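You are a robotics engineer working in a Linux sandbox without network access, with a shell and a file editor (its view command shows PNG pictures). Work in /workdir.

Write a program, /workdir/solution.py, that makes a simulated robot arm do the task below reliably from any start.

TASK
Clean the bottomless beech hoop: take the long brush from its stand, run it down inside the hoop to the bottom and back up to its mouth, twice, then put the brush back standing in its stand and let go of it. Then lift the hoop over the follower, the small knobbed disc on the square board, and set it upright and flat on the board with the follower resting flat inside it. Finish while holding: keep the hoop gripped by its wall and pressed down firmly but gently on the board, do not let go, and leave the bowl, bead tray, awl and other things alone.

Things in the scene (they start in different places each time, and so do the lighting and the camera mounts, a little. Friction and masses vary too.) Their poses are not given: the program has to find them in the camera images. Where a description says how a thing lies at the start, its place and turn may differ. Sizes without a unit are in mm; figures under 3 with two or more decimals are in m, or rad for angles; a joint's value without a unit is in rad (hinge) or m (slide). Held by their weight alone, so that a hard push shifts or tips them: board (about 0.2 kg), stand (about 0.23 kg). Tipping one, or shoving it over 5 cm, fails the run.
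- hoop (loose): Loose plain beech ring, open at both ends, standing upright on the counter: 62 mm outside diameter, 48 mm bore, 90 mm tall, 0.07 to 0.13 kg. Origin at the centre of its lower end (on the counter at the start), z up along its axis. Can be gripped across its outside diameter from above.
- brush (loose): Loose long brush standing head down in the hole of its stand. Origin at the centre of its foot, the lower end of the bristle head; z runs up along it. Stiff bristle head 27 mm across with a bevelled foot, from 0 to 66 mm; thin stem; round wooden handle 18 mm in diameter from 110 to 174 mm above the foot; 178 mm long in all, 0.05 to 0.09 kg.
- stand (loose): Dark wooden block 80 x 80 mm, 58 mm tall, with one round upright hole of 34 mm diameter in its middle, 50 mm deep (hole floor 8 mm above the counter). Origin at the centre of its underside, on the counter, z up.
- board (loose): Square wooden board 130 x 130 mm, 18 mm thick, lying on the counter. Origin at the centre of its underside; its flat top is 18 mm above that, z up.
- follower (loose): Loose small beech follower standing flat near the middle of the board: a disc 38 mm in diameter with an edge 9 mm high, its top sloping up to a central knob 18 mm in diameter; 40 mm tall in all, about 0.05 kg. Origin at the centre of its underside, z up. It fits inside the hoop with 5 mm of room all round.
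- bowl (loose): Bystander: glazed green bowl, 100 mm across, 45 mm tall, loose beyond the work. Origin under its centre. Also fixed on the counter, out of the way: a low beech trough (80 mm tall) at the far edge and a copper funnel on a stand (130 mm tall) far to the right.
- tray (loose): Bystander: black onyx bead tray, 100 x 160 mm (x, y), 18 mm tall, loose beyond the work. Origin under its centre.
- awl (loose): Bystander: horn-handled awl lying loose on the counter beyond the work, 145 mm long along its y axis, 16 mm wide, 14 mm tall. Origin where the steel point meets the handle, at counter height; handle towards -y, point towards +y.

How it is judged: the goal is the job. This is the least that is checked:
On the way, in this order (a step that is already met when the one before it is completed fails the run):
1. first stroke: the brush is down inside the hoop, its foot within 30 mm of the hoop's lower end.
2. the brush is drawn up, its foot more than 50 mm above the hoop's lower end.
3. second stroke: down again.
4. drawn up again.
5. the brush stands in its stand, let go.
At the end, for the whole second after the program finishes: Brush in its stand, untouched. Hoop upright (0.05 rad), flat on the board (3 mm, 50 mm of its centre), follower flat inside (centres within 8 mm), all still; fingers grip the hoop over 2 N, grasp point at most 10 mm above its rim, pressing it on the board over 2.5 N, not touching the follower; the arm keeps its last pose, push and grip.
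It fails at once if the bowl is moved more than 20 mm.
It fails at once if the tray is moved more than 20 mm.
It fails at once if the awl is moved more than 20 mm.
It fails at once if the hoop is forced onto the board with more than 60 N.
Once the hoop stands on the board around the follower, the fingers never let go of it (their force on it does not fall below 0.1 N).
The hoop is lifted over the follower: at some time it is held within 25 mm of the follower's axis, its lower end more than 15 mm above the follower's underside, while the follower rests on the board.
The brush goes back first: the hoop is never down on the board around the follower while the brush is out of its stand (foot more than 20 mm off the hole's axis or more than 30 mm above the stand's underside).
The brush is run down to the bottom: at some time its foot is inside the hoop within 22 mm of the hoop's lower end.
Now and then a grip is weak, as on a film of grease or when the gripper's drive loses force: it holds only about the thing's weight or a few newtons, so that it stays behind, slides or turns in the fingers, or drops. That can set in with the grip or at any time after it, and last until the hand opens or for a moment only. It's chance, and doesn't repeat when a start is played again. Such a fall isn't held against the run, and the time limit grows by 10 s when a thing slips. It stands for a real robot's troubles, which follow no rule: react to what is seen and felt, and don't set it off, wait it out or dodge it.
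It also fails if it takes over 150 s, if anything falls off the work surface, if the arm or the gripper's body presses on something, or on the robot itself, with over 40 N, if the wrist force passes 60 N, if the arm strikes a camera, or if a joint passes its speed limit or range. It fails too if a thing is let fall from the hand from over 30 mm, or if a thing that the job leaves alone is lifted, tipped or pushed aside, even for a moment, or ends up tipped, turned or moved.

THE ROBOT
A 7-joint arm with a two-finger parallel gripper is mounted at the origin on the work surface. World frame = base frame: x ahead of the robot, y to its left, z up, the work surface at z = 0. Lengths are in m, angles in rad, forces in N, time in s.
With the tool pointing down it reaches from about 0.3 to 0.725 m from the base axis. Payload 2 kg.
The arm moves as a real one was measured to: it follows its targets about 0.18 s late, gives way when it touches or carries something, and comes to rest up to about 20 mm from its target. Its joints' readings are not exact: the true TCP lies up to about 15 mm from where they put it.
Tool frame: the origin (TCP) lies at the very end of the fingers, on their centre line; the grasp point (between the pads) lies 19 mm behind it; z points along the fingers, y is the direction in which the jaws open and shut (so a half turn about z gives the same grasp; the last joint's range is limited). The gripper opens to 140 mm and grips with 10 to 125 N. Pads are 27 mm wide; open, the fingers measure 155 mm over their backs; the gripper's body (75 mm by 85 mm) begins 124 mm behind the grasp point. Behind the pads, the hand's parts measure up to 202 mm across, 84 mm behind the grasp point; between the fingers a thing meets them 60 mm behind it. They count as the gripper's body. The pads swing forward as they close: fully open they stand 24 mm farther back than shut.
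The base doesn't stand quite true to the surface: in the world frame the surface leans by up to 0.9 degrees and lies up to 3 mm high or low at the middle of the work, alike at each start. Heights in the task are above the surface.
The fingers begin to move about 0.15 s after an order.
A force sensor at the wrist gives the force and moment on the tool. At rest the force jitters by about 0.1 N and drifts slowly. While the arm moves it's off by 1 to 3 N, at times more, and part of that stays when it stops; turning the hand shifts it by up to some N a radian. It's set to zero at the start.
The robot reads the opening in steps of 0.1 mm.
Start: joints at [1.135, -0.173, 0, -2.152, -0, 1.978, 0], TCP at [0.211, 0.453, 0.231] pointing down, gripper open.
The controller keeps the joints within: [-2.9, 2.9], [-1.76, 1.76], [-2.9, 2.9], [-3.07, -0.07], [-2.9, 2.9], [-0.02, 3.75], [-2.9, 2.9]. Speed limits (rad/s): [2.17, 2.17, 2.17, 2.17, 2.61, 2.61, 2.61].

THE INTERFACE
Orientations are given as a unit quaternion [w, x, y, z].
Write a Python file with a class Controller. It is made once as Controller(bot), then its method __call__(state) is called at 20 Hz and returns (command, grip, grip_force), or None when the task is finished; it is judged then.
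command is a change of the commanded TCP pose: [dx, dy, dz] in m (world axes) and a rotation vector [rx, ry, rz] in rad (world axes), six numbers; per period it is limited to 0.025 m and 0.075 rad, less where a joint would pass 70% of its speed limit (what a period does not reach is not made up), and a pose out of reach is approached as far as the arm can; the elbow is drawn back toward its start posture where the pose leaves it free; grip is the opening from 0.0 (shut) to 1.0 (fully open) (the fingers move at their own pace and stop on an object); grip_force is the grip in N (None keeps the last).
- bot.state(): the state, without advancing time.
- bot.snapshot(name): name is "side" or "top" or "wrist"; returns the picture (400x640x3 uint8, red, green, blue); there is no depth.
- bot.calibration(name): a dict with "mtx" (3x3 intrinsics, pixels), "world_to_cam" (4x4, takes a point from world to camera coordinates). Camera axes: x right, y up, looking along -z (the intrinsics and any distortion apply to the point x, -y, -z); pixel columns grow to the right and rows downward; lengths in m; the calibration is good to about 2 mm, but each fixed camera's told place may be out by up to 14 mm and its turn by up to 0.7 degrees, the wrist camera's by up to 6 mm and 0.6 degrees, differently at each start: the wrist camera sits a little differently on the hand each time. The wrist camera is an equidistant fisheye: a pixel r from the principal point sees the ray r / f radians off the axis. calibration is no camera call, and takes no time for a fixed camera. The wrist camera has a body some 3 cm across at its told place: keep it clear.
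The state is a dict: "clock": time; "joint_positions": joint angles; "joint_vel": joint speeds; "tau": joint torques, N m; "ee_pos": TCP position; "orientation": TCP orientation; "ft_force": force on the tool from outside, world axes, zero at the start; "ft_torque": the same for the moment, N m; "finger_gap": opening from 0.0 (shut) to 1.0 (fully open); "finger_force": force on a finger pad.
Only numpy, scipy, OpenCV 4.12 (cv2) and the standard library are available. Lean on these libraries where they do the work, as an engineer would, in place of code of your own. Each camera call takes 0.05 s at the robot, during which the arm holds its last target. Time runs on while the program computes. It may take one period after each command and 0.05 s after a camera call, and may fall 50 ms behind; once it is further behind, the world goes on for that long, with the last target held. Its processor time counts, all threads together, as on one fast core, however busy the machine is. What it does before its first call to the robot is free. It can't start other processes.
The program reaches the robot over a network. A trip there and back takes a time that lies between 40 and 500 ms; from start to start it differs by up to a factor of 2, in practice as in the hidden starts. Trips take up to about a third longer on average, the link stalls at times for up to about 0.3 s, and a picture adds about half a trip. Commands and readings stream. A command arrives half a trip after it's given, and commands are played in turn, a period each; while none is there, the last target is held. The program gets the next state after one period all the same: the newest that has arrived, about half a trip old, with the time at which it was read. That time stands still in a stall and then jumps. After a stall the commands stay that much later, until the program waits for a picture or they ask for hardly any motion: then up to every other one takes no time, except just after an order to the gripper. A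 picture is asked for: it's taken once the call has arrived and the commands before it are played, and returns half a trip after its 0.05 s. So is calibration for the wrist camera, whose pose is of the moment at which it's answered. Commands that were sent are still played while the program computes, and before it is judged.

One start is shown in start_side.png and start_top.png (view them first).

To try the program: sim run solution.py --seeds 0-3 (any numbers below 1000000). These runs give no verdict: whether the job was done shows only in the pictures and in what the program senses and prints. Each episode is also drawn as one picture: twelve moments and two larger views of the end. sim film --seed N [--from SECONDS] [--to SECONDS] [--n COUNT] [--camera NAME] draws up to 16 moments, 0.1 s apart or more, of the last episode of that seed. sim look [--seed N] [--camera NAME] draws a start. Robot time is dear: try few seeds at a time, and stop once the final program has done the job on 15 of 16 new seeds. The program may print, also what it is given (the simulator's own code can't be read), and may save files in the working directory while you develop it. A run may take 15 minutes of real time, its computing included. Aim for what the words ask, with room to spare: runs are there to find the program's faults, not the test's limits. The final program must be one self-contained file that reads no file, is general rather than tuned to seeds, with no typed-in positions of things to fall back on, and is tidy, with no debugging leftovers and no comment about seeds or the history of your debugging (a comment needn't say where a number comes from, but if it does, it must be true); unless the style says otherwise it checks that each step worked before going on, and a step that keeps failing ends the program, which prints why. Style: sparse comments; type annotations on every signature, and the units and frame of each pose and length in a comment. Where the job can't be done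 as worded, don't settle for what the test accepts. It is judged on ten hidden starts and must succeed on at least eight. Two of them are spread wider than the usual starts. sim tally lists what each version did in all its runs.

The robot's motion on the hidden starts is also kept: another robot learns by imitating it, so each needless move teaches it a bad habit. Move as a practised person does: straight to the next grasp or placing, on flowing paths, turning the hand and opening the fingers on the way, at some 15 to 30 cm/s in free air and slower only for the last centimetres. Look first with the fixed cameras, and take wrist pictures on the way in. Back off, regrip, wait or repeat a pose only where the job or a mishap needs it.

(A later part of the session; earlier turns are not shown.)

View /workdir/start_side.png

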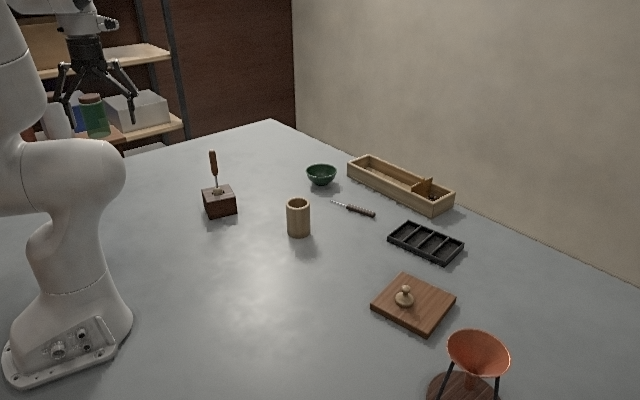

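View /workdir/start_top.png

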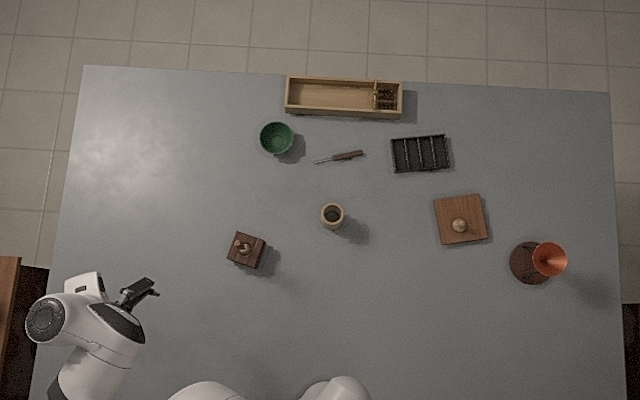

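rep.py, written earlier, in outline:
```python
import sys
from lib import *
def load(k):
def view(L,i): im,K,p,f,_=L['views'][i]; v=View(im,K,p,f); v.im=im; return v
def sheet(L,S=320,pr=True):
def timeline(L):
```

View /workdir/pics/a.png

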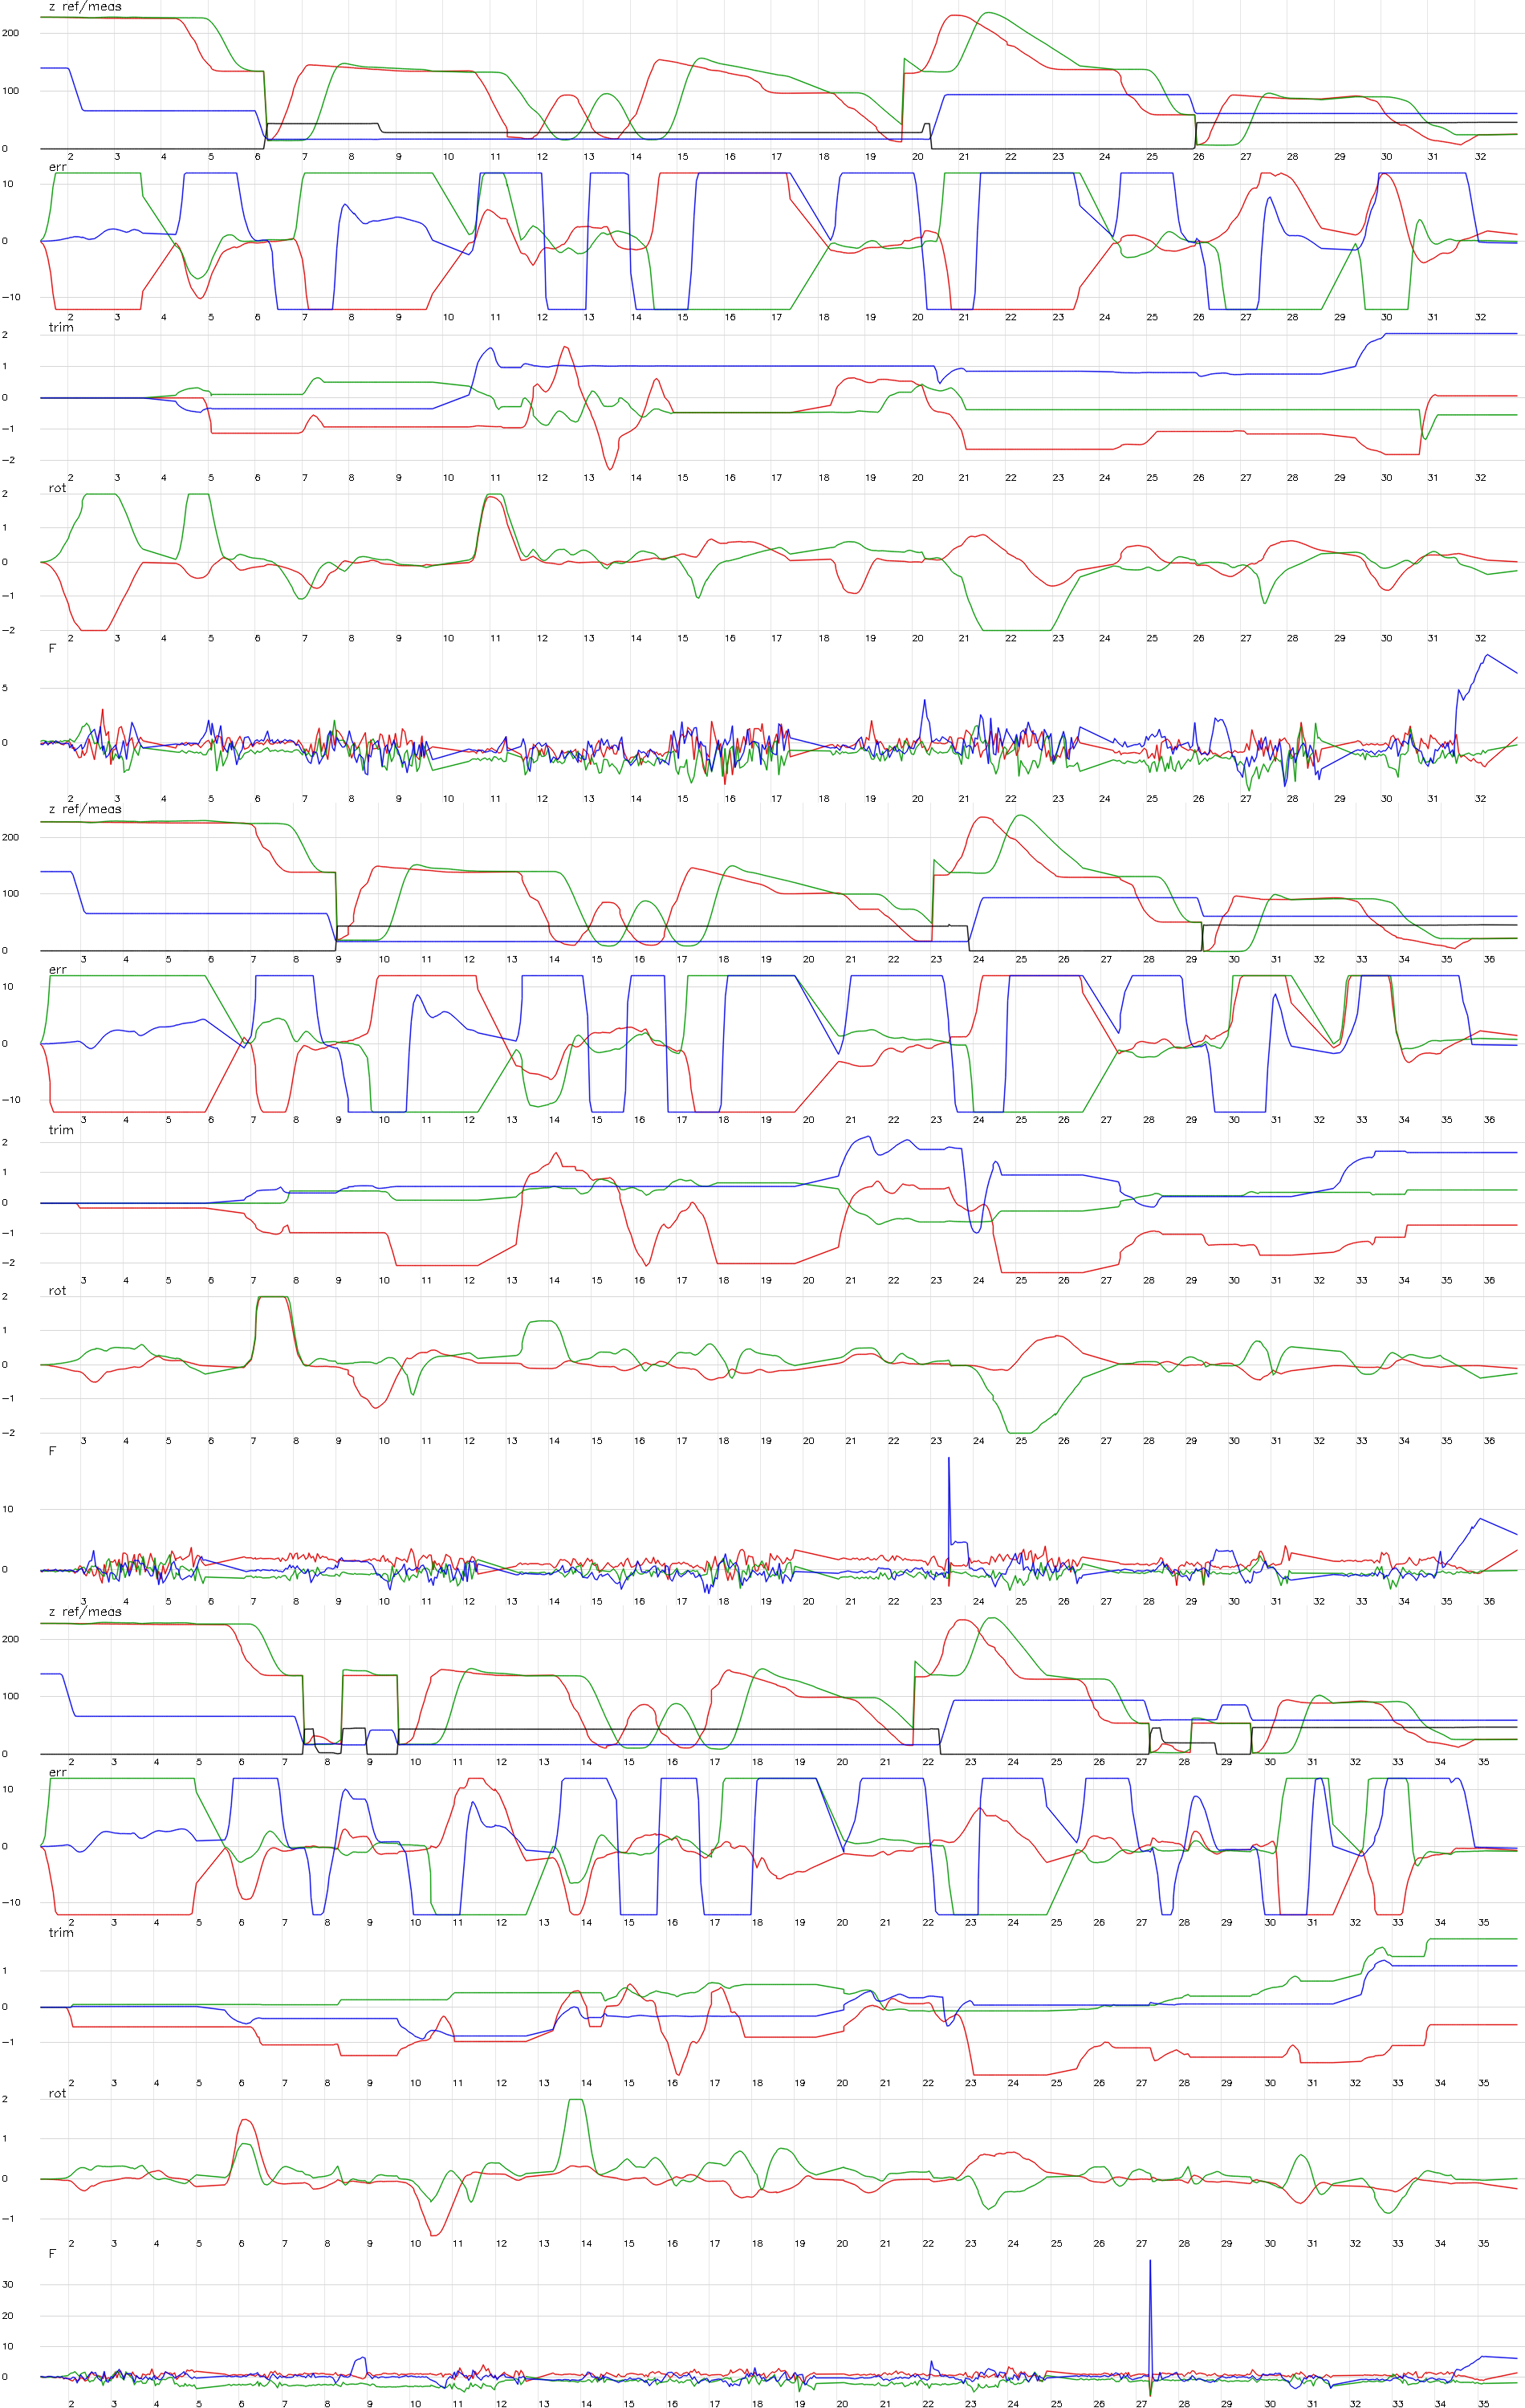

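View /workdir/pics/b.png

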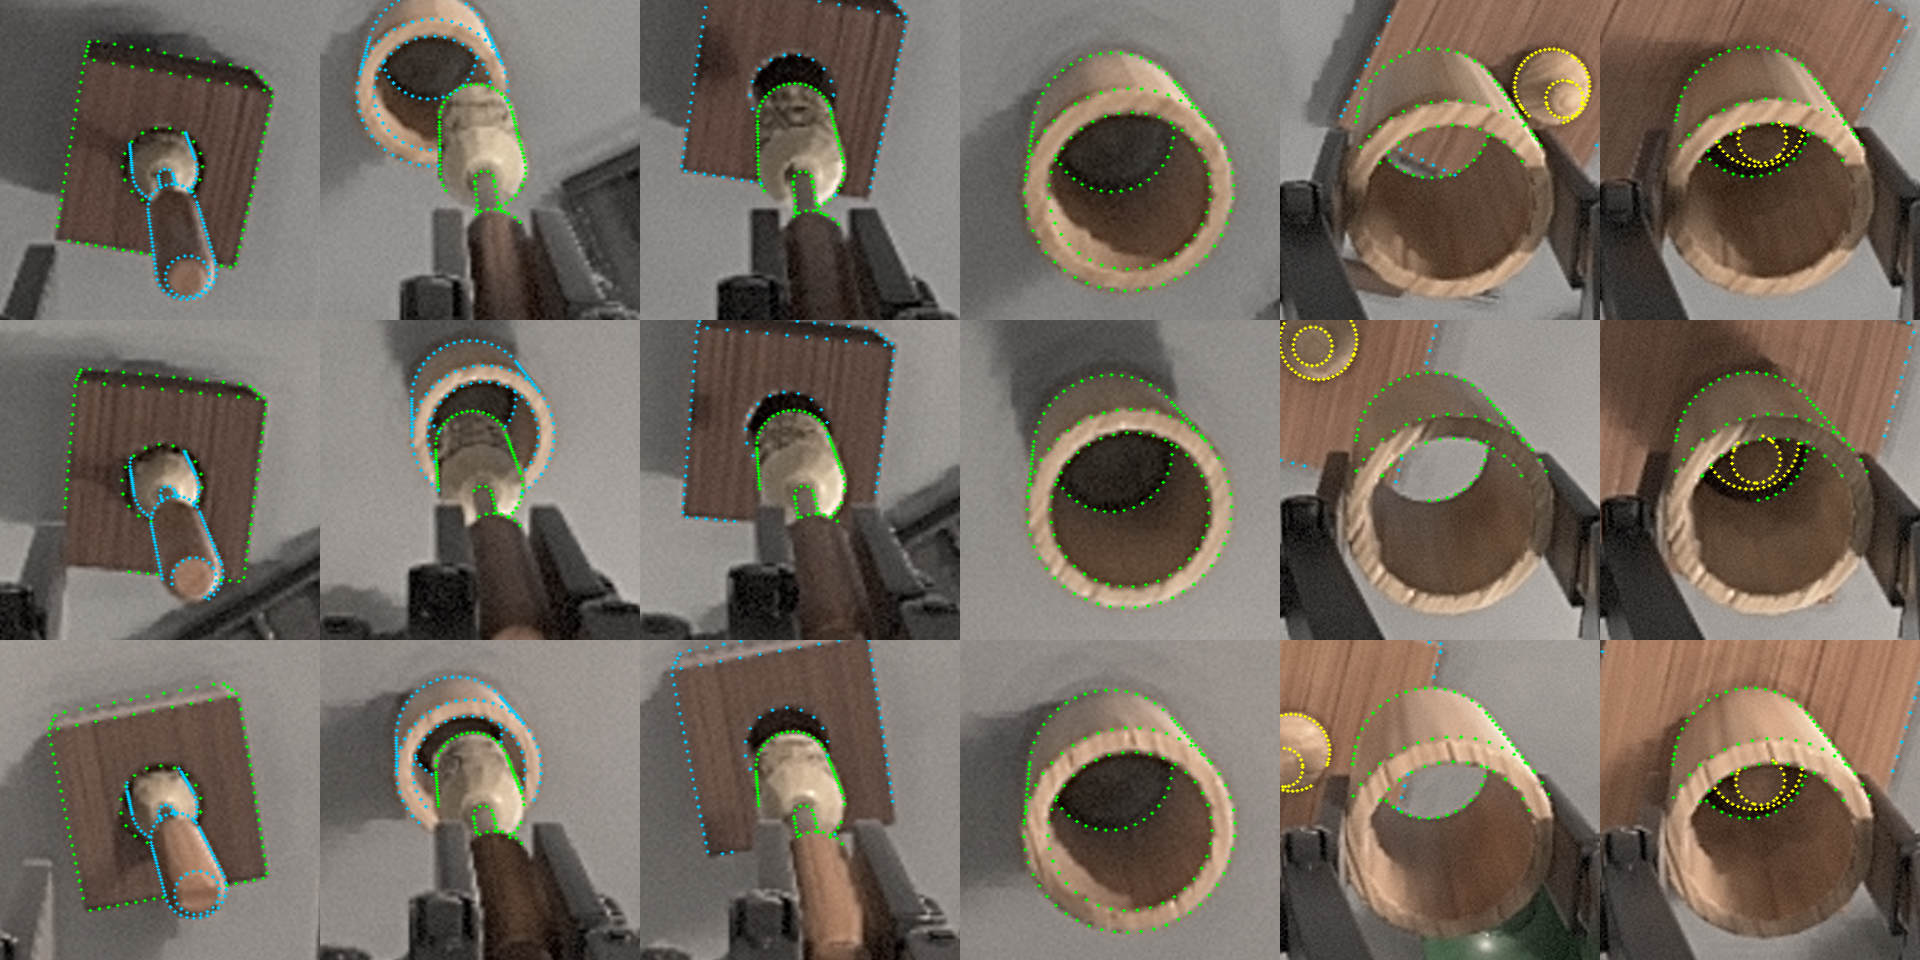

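```bash
cd /workdir; cat > t13.py <<'E'
from rep import *
ims=[]
for k in ('-1','-2','-3','-4','-5','-6'):
    L=load(k);st=[f for f in L['fits'] if f[1]=='stand'][-1][6]
    for i in (5,6,7):
        v=view(L,i);c=v.project(transform(st,np.array([[0,0,0],[0,0,.19]])))
        if (c<15).any() or (c>[625,340]).any(): continue
        s=fit_among(v,STAND,[st],[],STANDING,.02)
        b=fit(v,Body(BRUSH,s.pose@make_pose([0,0,.008])),[Body(STAND,s.pose)],(.002,.002,1e-4,.02,.02,1e-4))
        print(k,i,s.support,b.support,(np.linalg.inv(s.pose)@b.pose)[:3,2:].T)
        v.im=np.clip(v.im*1.4,0,255).astype(np.uint8)
        ims.append(overlay(v,[Body(BRUSH,b.pose)],transform(b.pose,np.array([0,0,.115])),max(30,np.linalg.norm(c[0]-c[1])*.5),620,[Body(STAND,s.pose)]))
save('b.png',grid(ims[:6],3))
E
python3 t13.py
```

View /workdir/pics/b.png

```text
Traceback (most recent call last):
  File "/workdir/t13.py", line 13, in <module>
    save('b.png',grid(ims[:6],3))
                 ~~~~^^^^^^^^^^^
  File "/workdir/lib.py", line 11, in grid
    return np.vstack([np.hstack(ims[i:i+c]) for i in range(0,len(ims),c)])
           ~~~~~~~~~^^^^^^^^^^^^^^^^^^^^^^^^^^^^^^^^^^^^^^^^^^^^^^^^^^^^^^
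ValueError: need at least one array to concatenate
```

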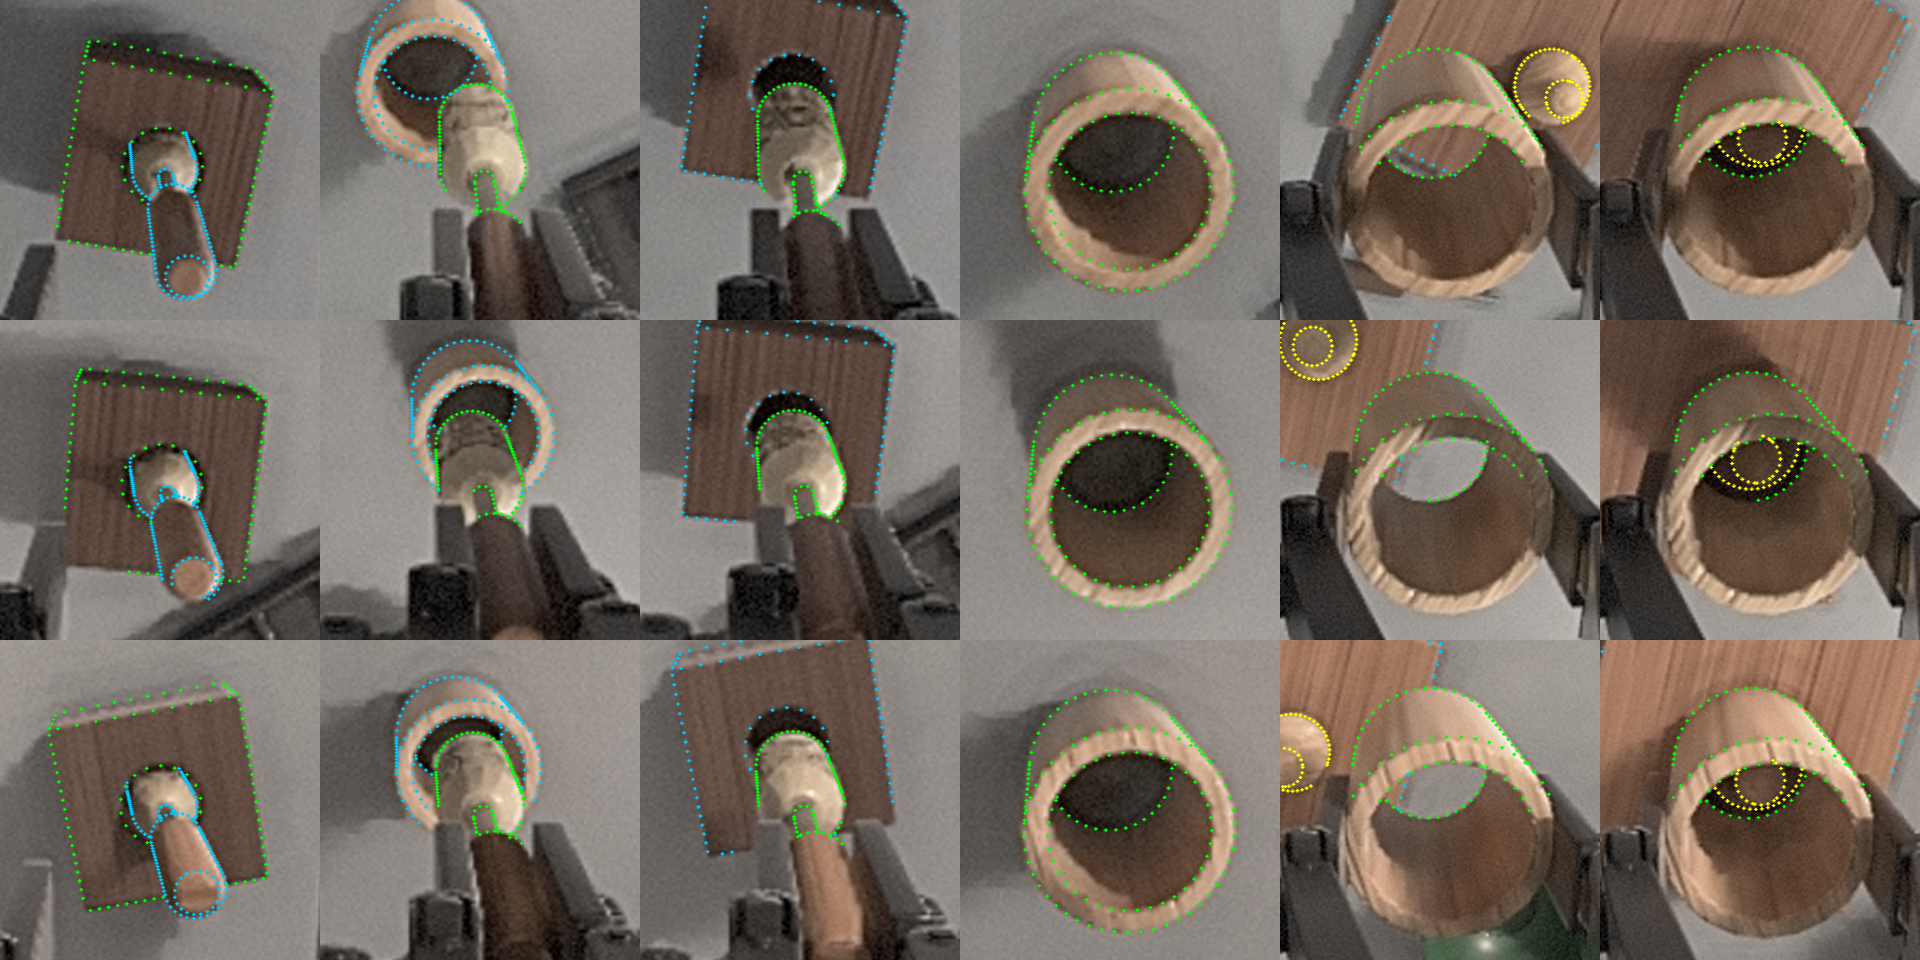

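```bash
cd /workdir; cat > t13.py <<'E'
from rep import *
ims=[]
d=stills()[0];M=np.linalg.inv(pose(d['s']))@camera_pose(d['wrist_cal']);K=d['wrist_cal']['mtx']
pics=pickle.load(open(sorted(glob.glob('data/mot*'))[0],'rb'))[1]
th=find_things(View(pics[0][1],pics[0][3]['mtx'],camera_pose(pics[0][3]),False))
for i in (4,5,6):
        v=View(pics[i][1],K,pose(pics[i][2])@M,True);v.im=pics[i][1]
        s=fit_among(v,STAND,[th[STAND]],[],STANDING,.03);s=fit(v,Body(STAND,s.pose),[],STANDING)
        b=fit(v,Body(BRUSH,s.pose@make_pose([0,0,.008])),[Body(STAND,s.pose)],(.002,.002,1e-4,.02,.02,1e-4))
        print(i,s.support,b.support,(np.linalg.inv(s.pose)@b.pose)[:3,2:].T);c=v.project(transform(b.pose,np.array([[0,0,0],[0,0,.19]])))
        v.im=np.clip(v.im*1.4,0,255).astype(np.uint8)
        ims.append(overlay(v,[Body(BRUSH,b.pose)],transform(b.pose,np.array([0,0,.115])),max(30,np.linalg.norm(c[0]-c[1])*.5),620,[Body(STAND,s.pose)]))
for k,i in (('-3',3),('-3',4),('-1',4)):
    L=load(k);v=view(L,i);f=[f for f in L['fits'] if f[0]==i and f[1]=='brush'][0]
    ims.append(overlay(v,[Body(BRUSH,f[6])],transform(f[6],np.array([0,0,.06])),32,620,[Body(sh(n),p) for n,p in f[3]]))
save('b.png',grid(ims[:6],3))
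E
python3 t13.py
```

View /workdir/pics/b.png

```text
4 0.7941596759073457 0.7383229436609524 [[ 0.0031  0.004   1.    ]
 [ 0.0006 -0.0005  0.008 ]]
5 0.7966430666134819 0.657999573632776 [[ 0.0225  0.0123  0.9997]
 [-0.0005 -0.0006  0.008 ]]
6 0.7094173096821564 0.5478673785983923 [[-0.0038  0.0099  0.9999]
 [ 0.001  -0.0006  0.008 ]]
```

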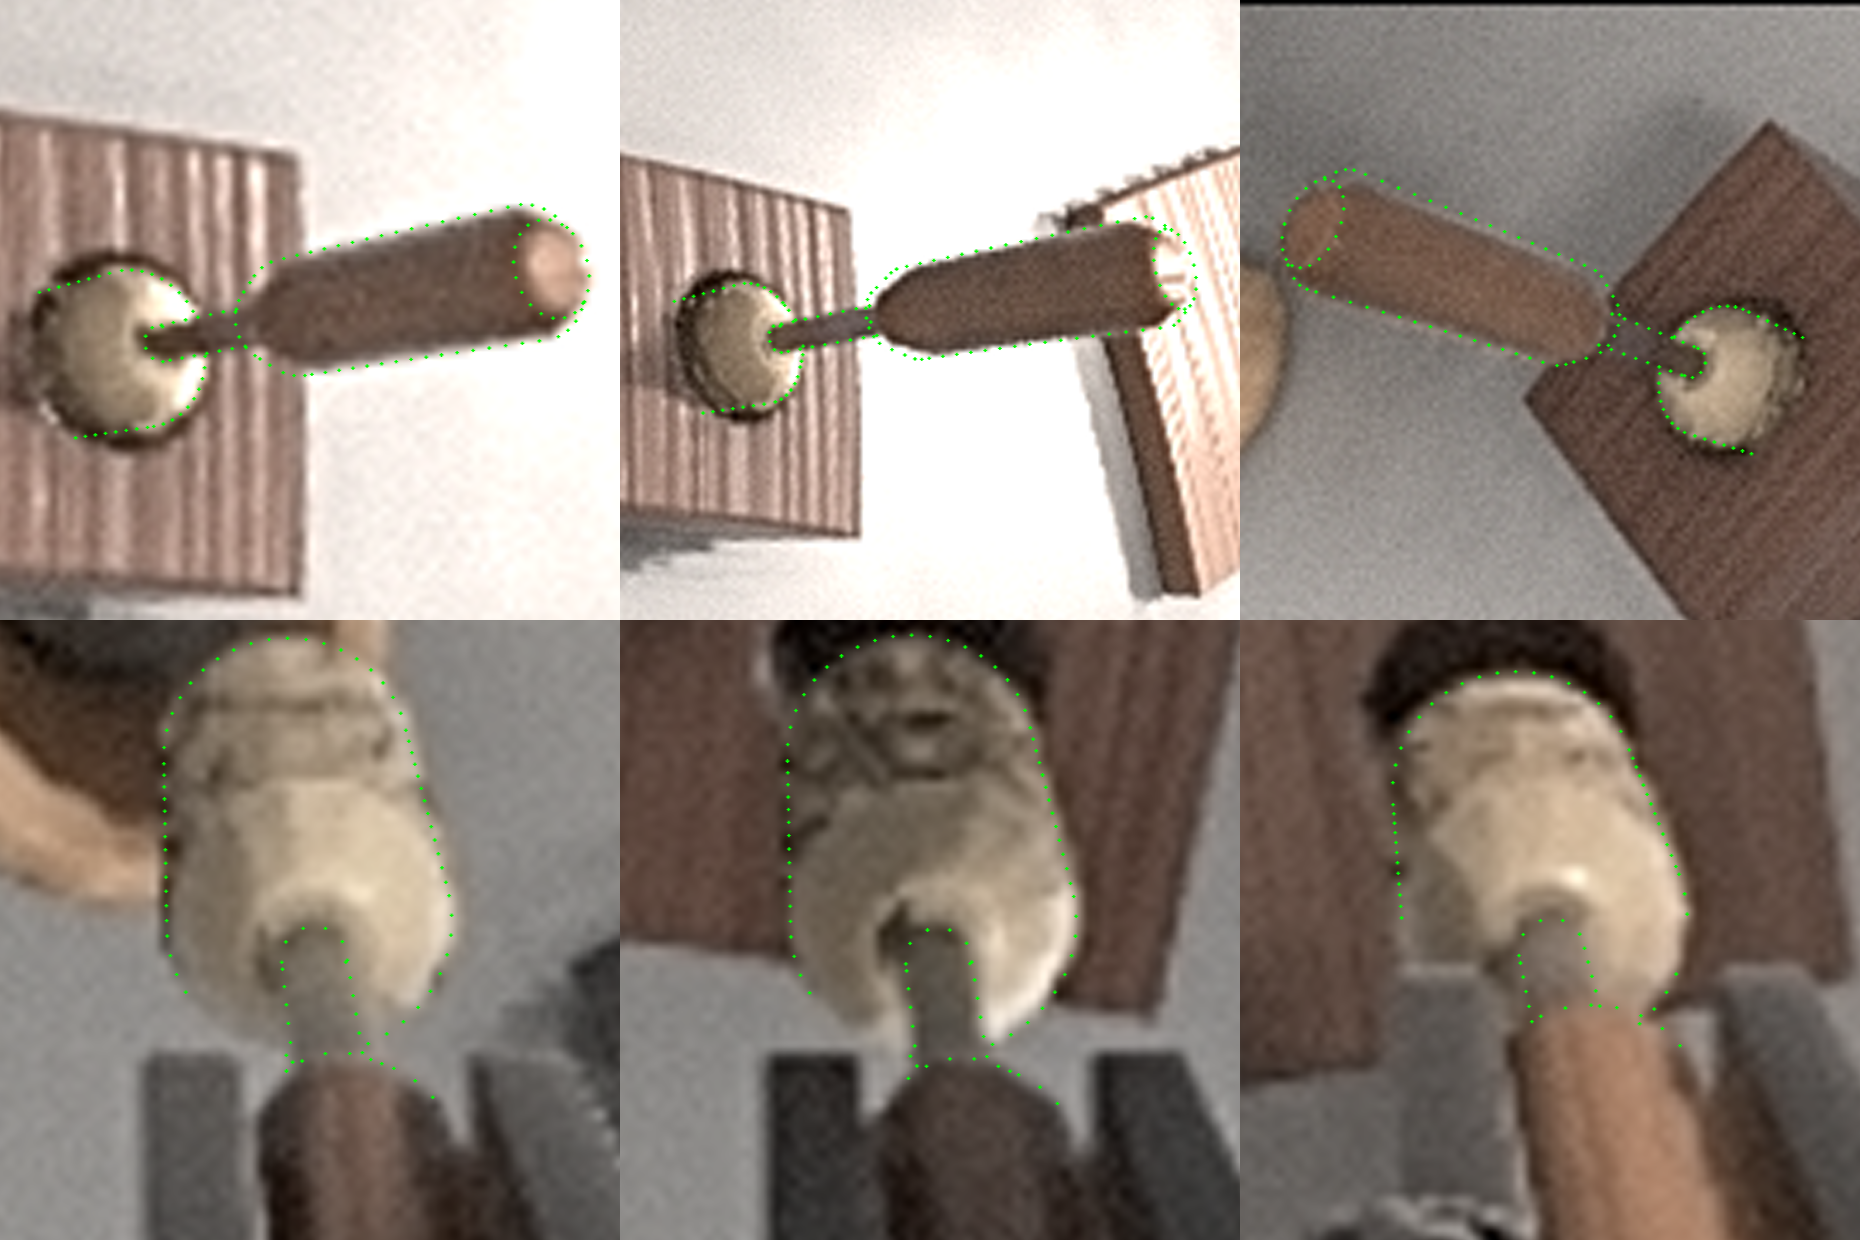

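```bash
cd /workdir; cat > t14.py <<'E'
from rep import *
cases=[]
d=stills()[0];M=np.linalg.inv(pose(d['s']))@camera_pose(d['wrist_cal']);K=d['wrist_cal']['mtx']
pics=pickle.load(open(sorted(glob.glob('data/mot*'))[0],'rb'))[1]
th=find_things(View(pics[0][1],pics[0][3]['mtx'],camera_pose(pics[0][3]),False))
for i in (4,5,6):
    v=View(pics[i][1],K,pose(pics[i][2])@M,True)
    s=fit_among(v,STAND,[th[STAND]],[],STANDING,.03);s=fit(v,Body(STAND,s.pose),[],STANDING)
    cases+=[(v,s.pose@make_pose([0,0,.008]),[Body(STAND,s.pose)],(.002,.002,1e-3,.02,.02,1e-4))]*2
for k in range(-6,0):
    L=load(str(k))
    for f in L['fits']:
        if f[1]=='brush': cases.append((view(L,f[0]),f[6],[Body(sh(n),p) for n,p in f[3]],f[4]))
def ol(p): return [(0,0),(9,0),(p[1],p[0]),(p[1],p[2]),(p[3],66),(p[4],66),(p[4],p[10]),(p[5],p[10]),(p[6],p[7]),(p[6],p[8]),(p[9],178),(0,178)]
def sc(p):
    B=Turned('b',ol(p),.002);return np.mean([fit(v,Body(B,q),o,s).support for v,q,o,s in cases])
p=np.array([6,13.5,57,5.5,3,5,8.3,110,174,5.5,102]);st=np.array([2,.3,2,.7,.3,.7,.3,2,1.5,.5,1.5]);b=sc(p);print(np.mean([fit(v,Body(BRUSH,q),o,s).support for v,q,o,s in cases]),b)
for it in range(3):
    for i in range(len(p)):
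        for sg in (1,-1):
            q=p.copy();q[i]+=sg*st[i];c=sc(q)
            if c>b+.001: p,b=q,c;break
    print(p,b)
E
python3 t14.py
```

```text
Traceback (most recent call last):
  File "/workdir/t14.py", line 13, in <module>
    if f[1]=='brush': cases.append((view(L,f[0]),f[6],[Body(sh(n),p) for n,p in f[3]],f[4]))
                                                            ~~^^^
  File "/workdir/rep.py", line 6, in <lambda>
    sh=lambda n:SH.get(n) or Hand(n)
                             ~~~~^^^
  File "<string>", line 141, in __init__
TypeError: unsupported operand type(s) for /: 'str' and 'int'
```

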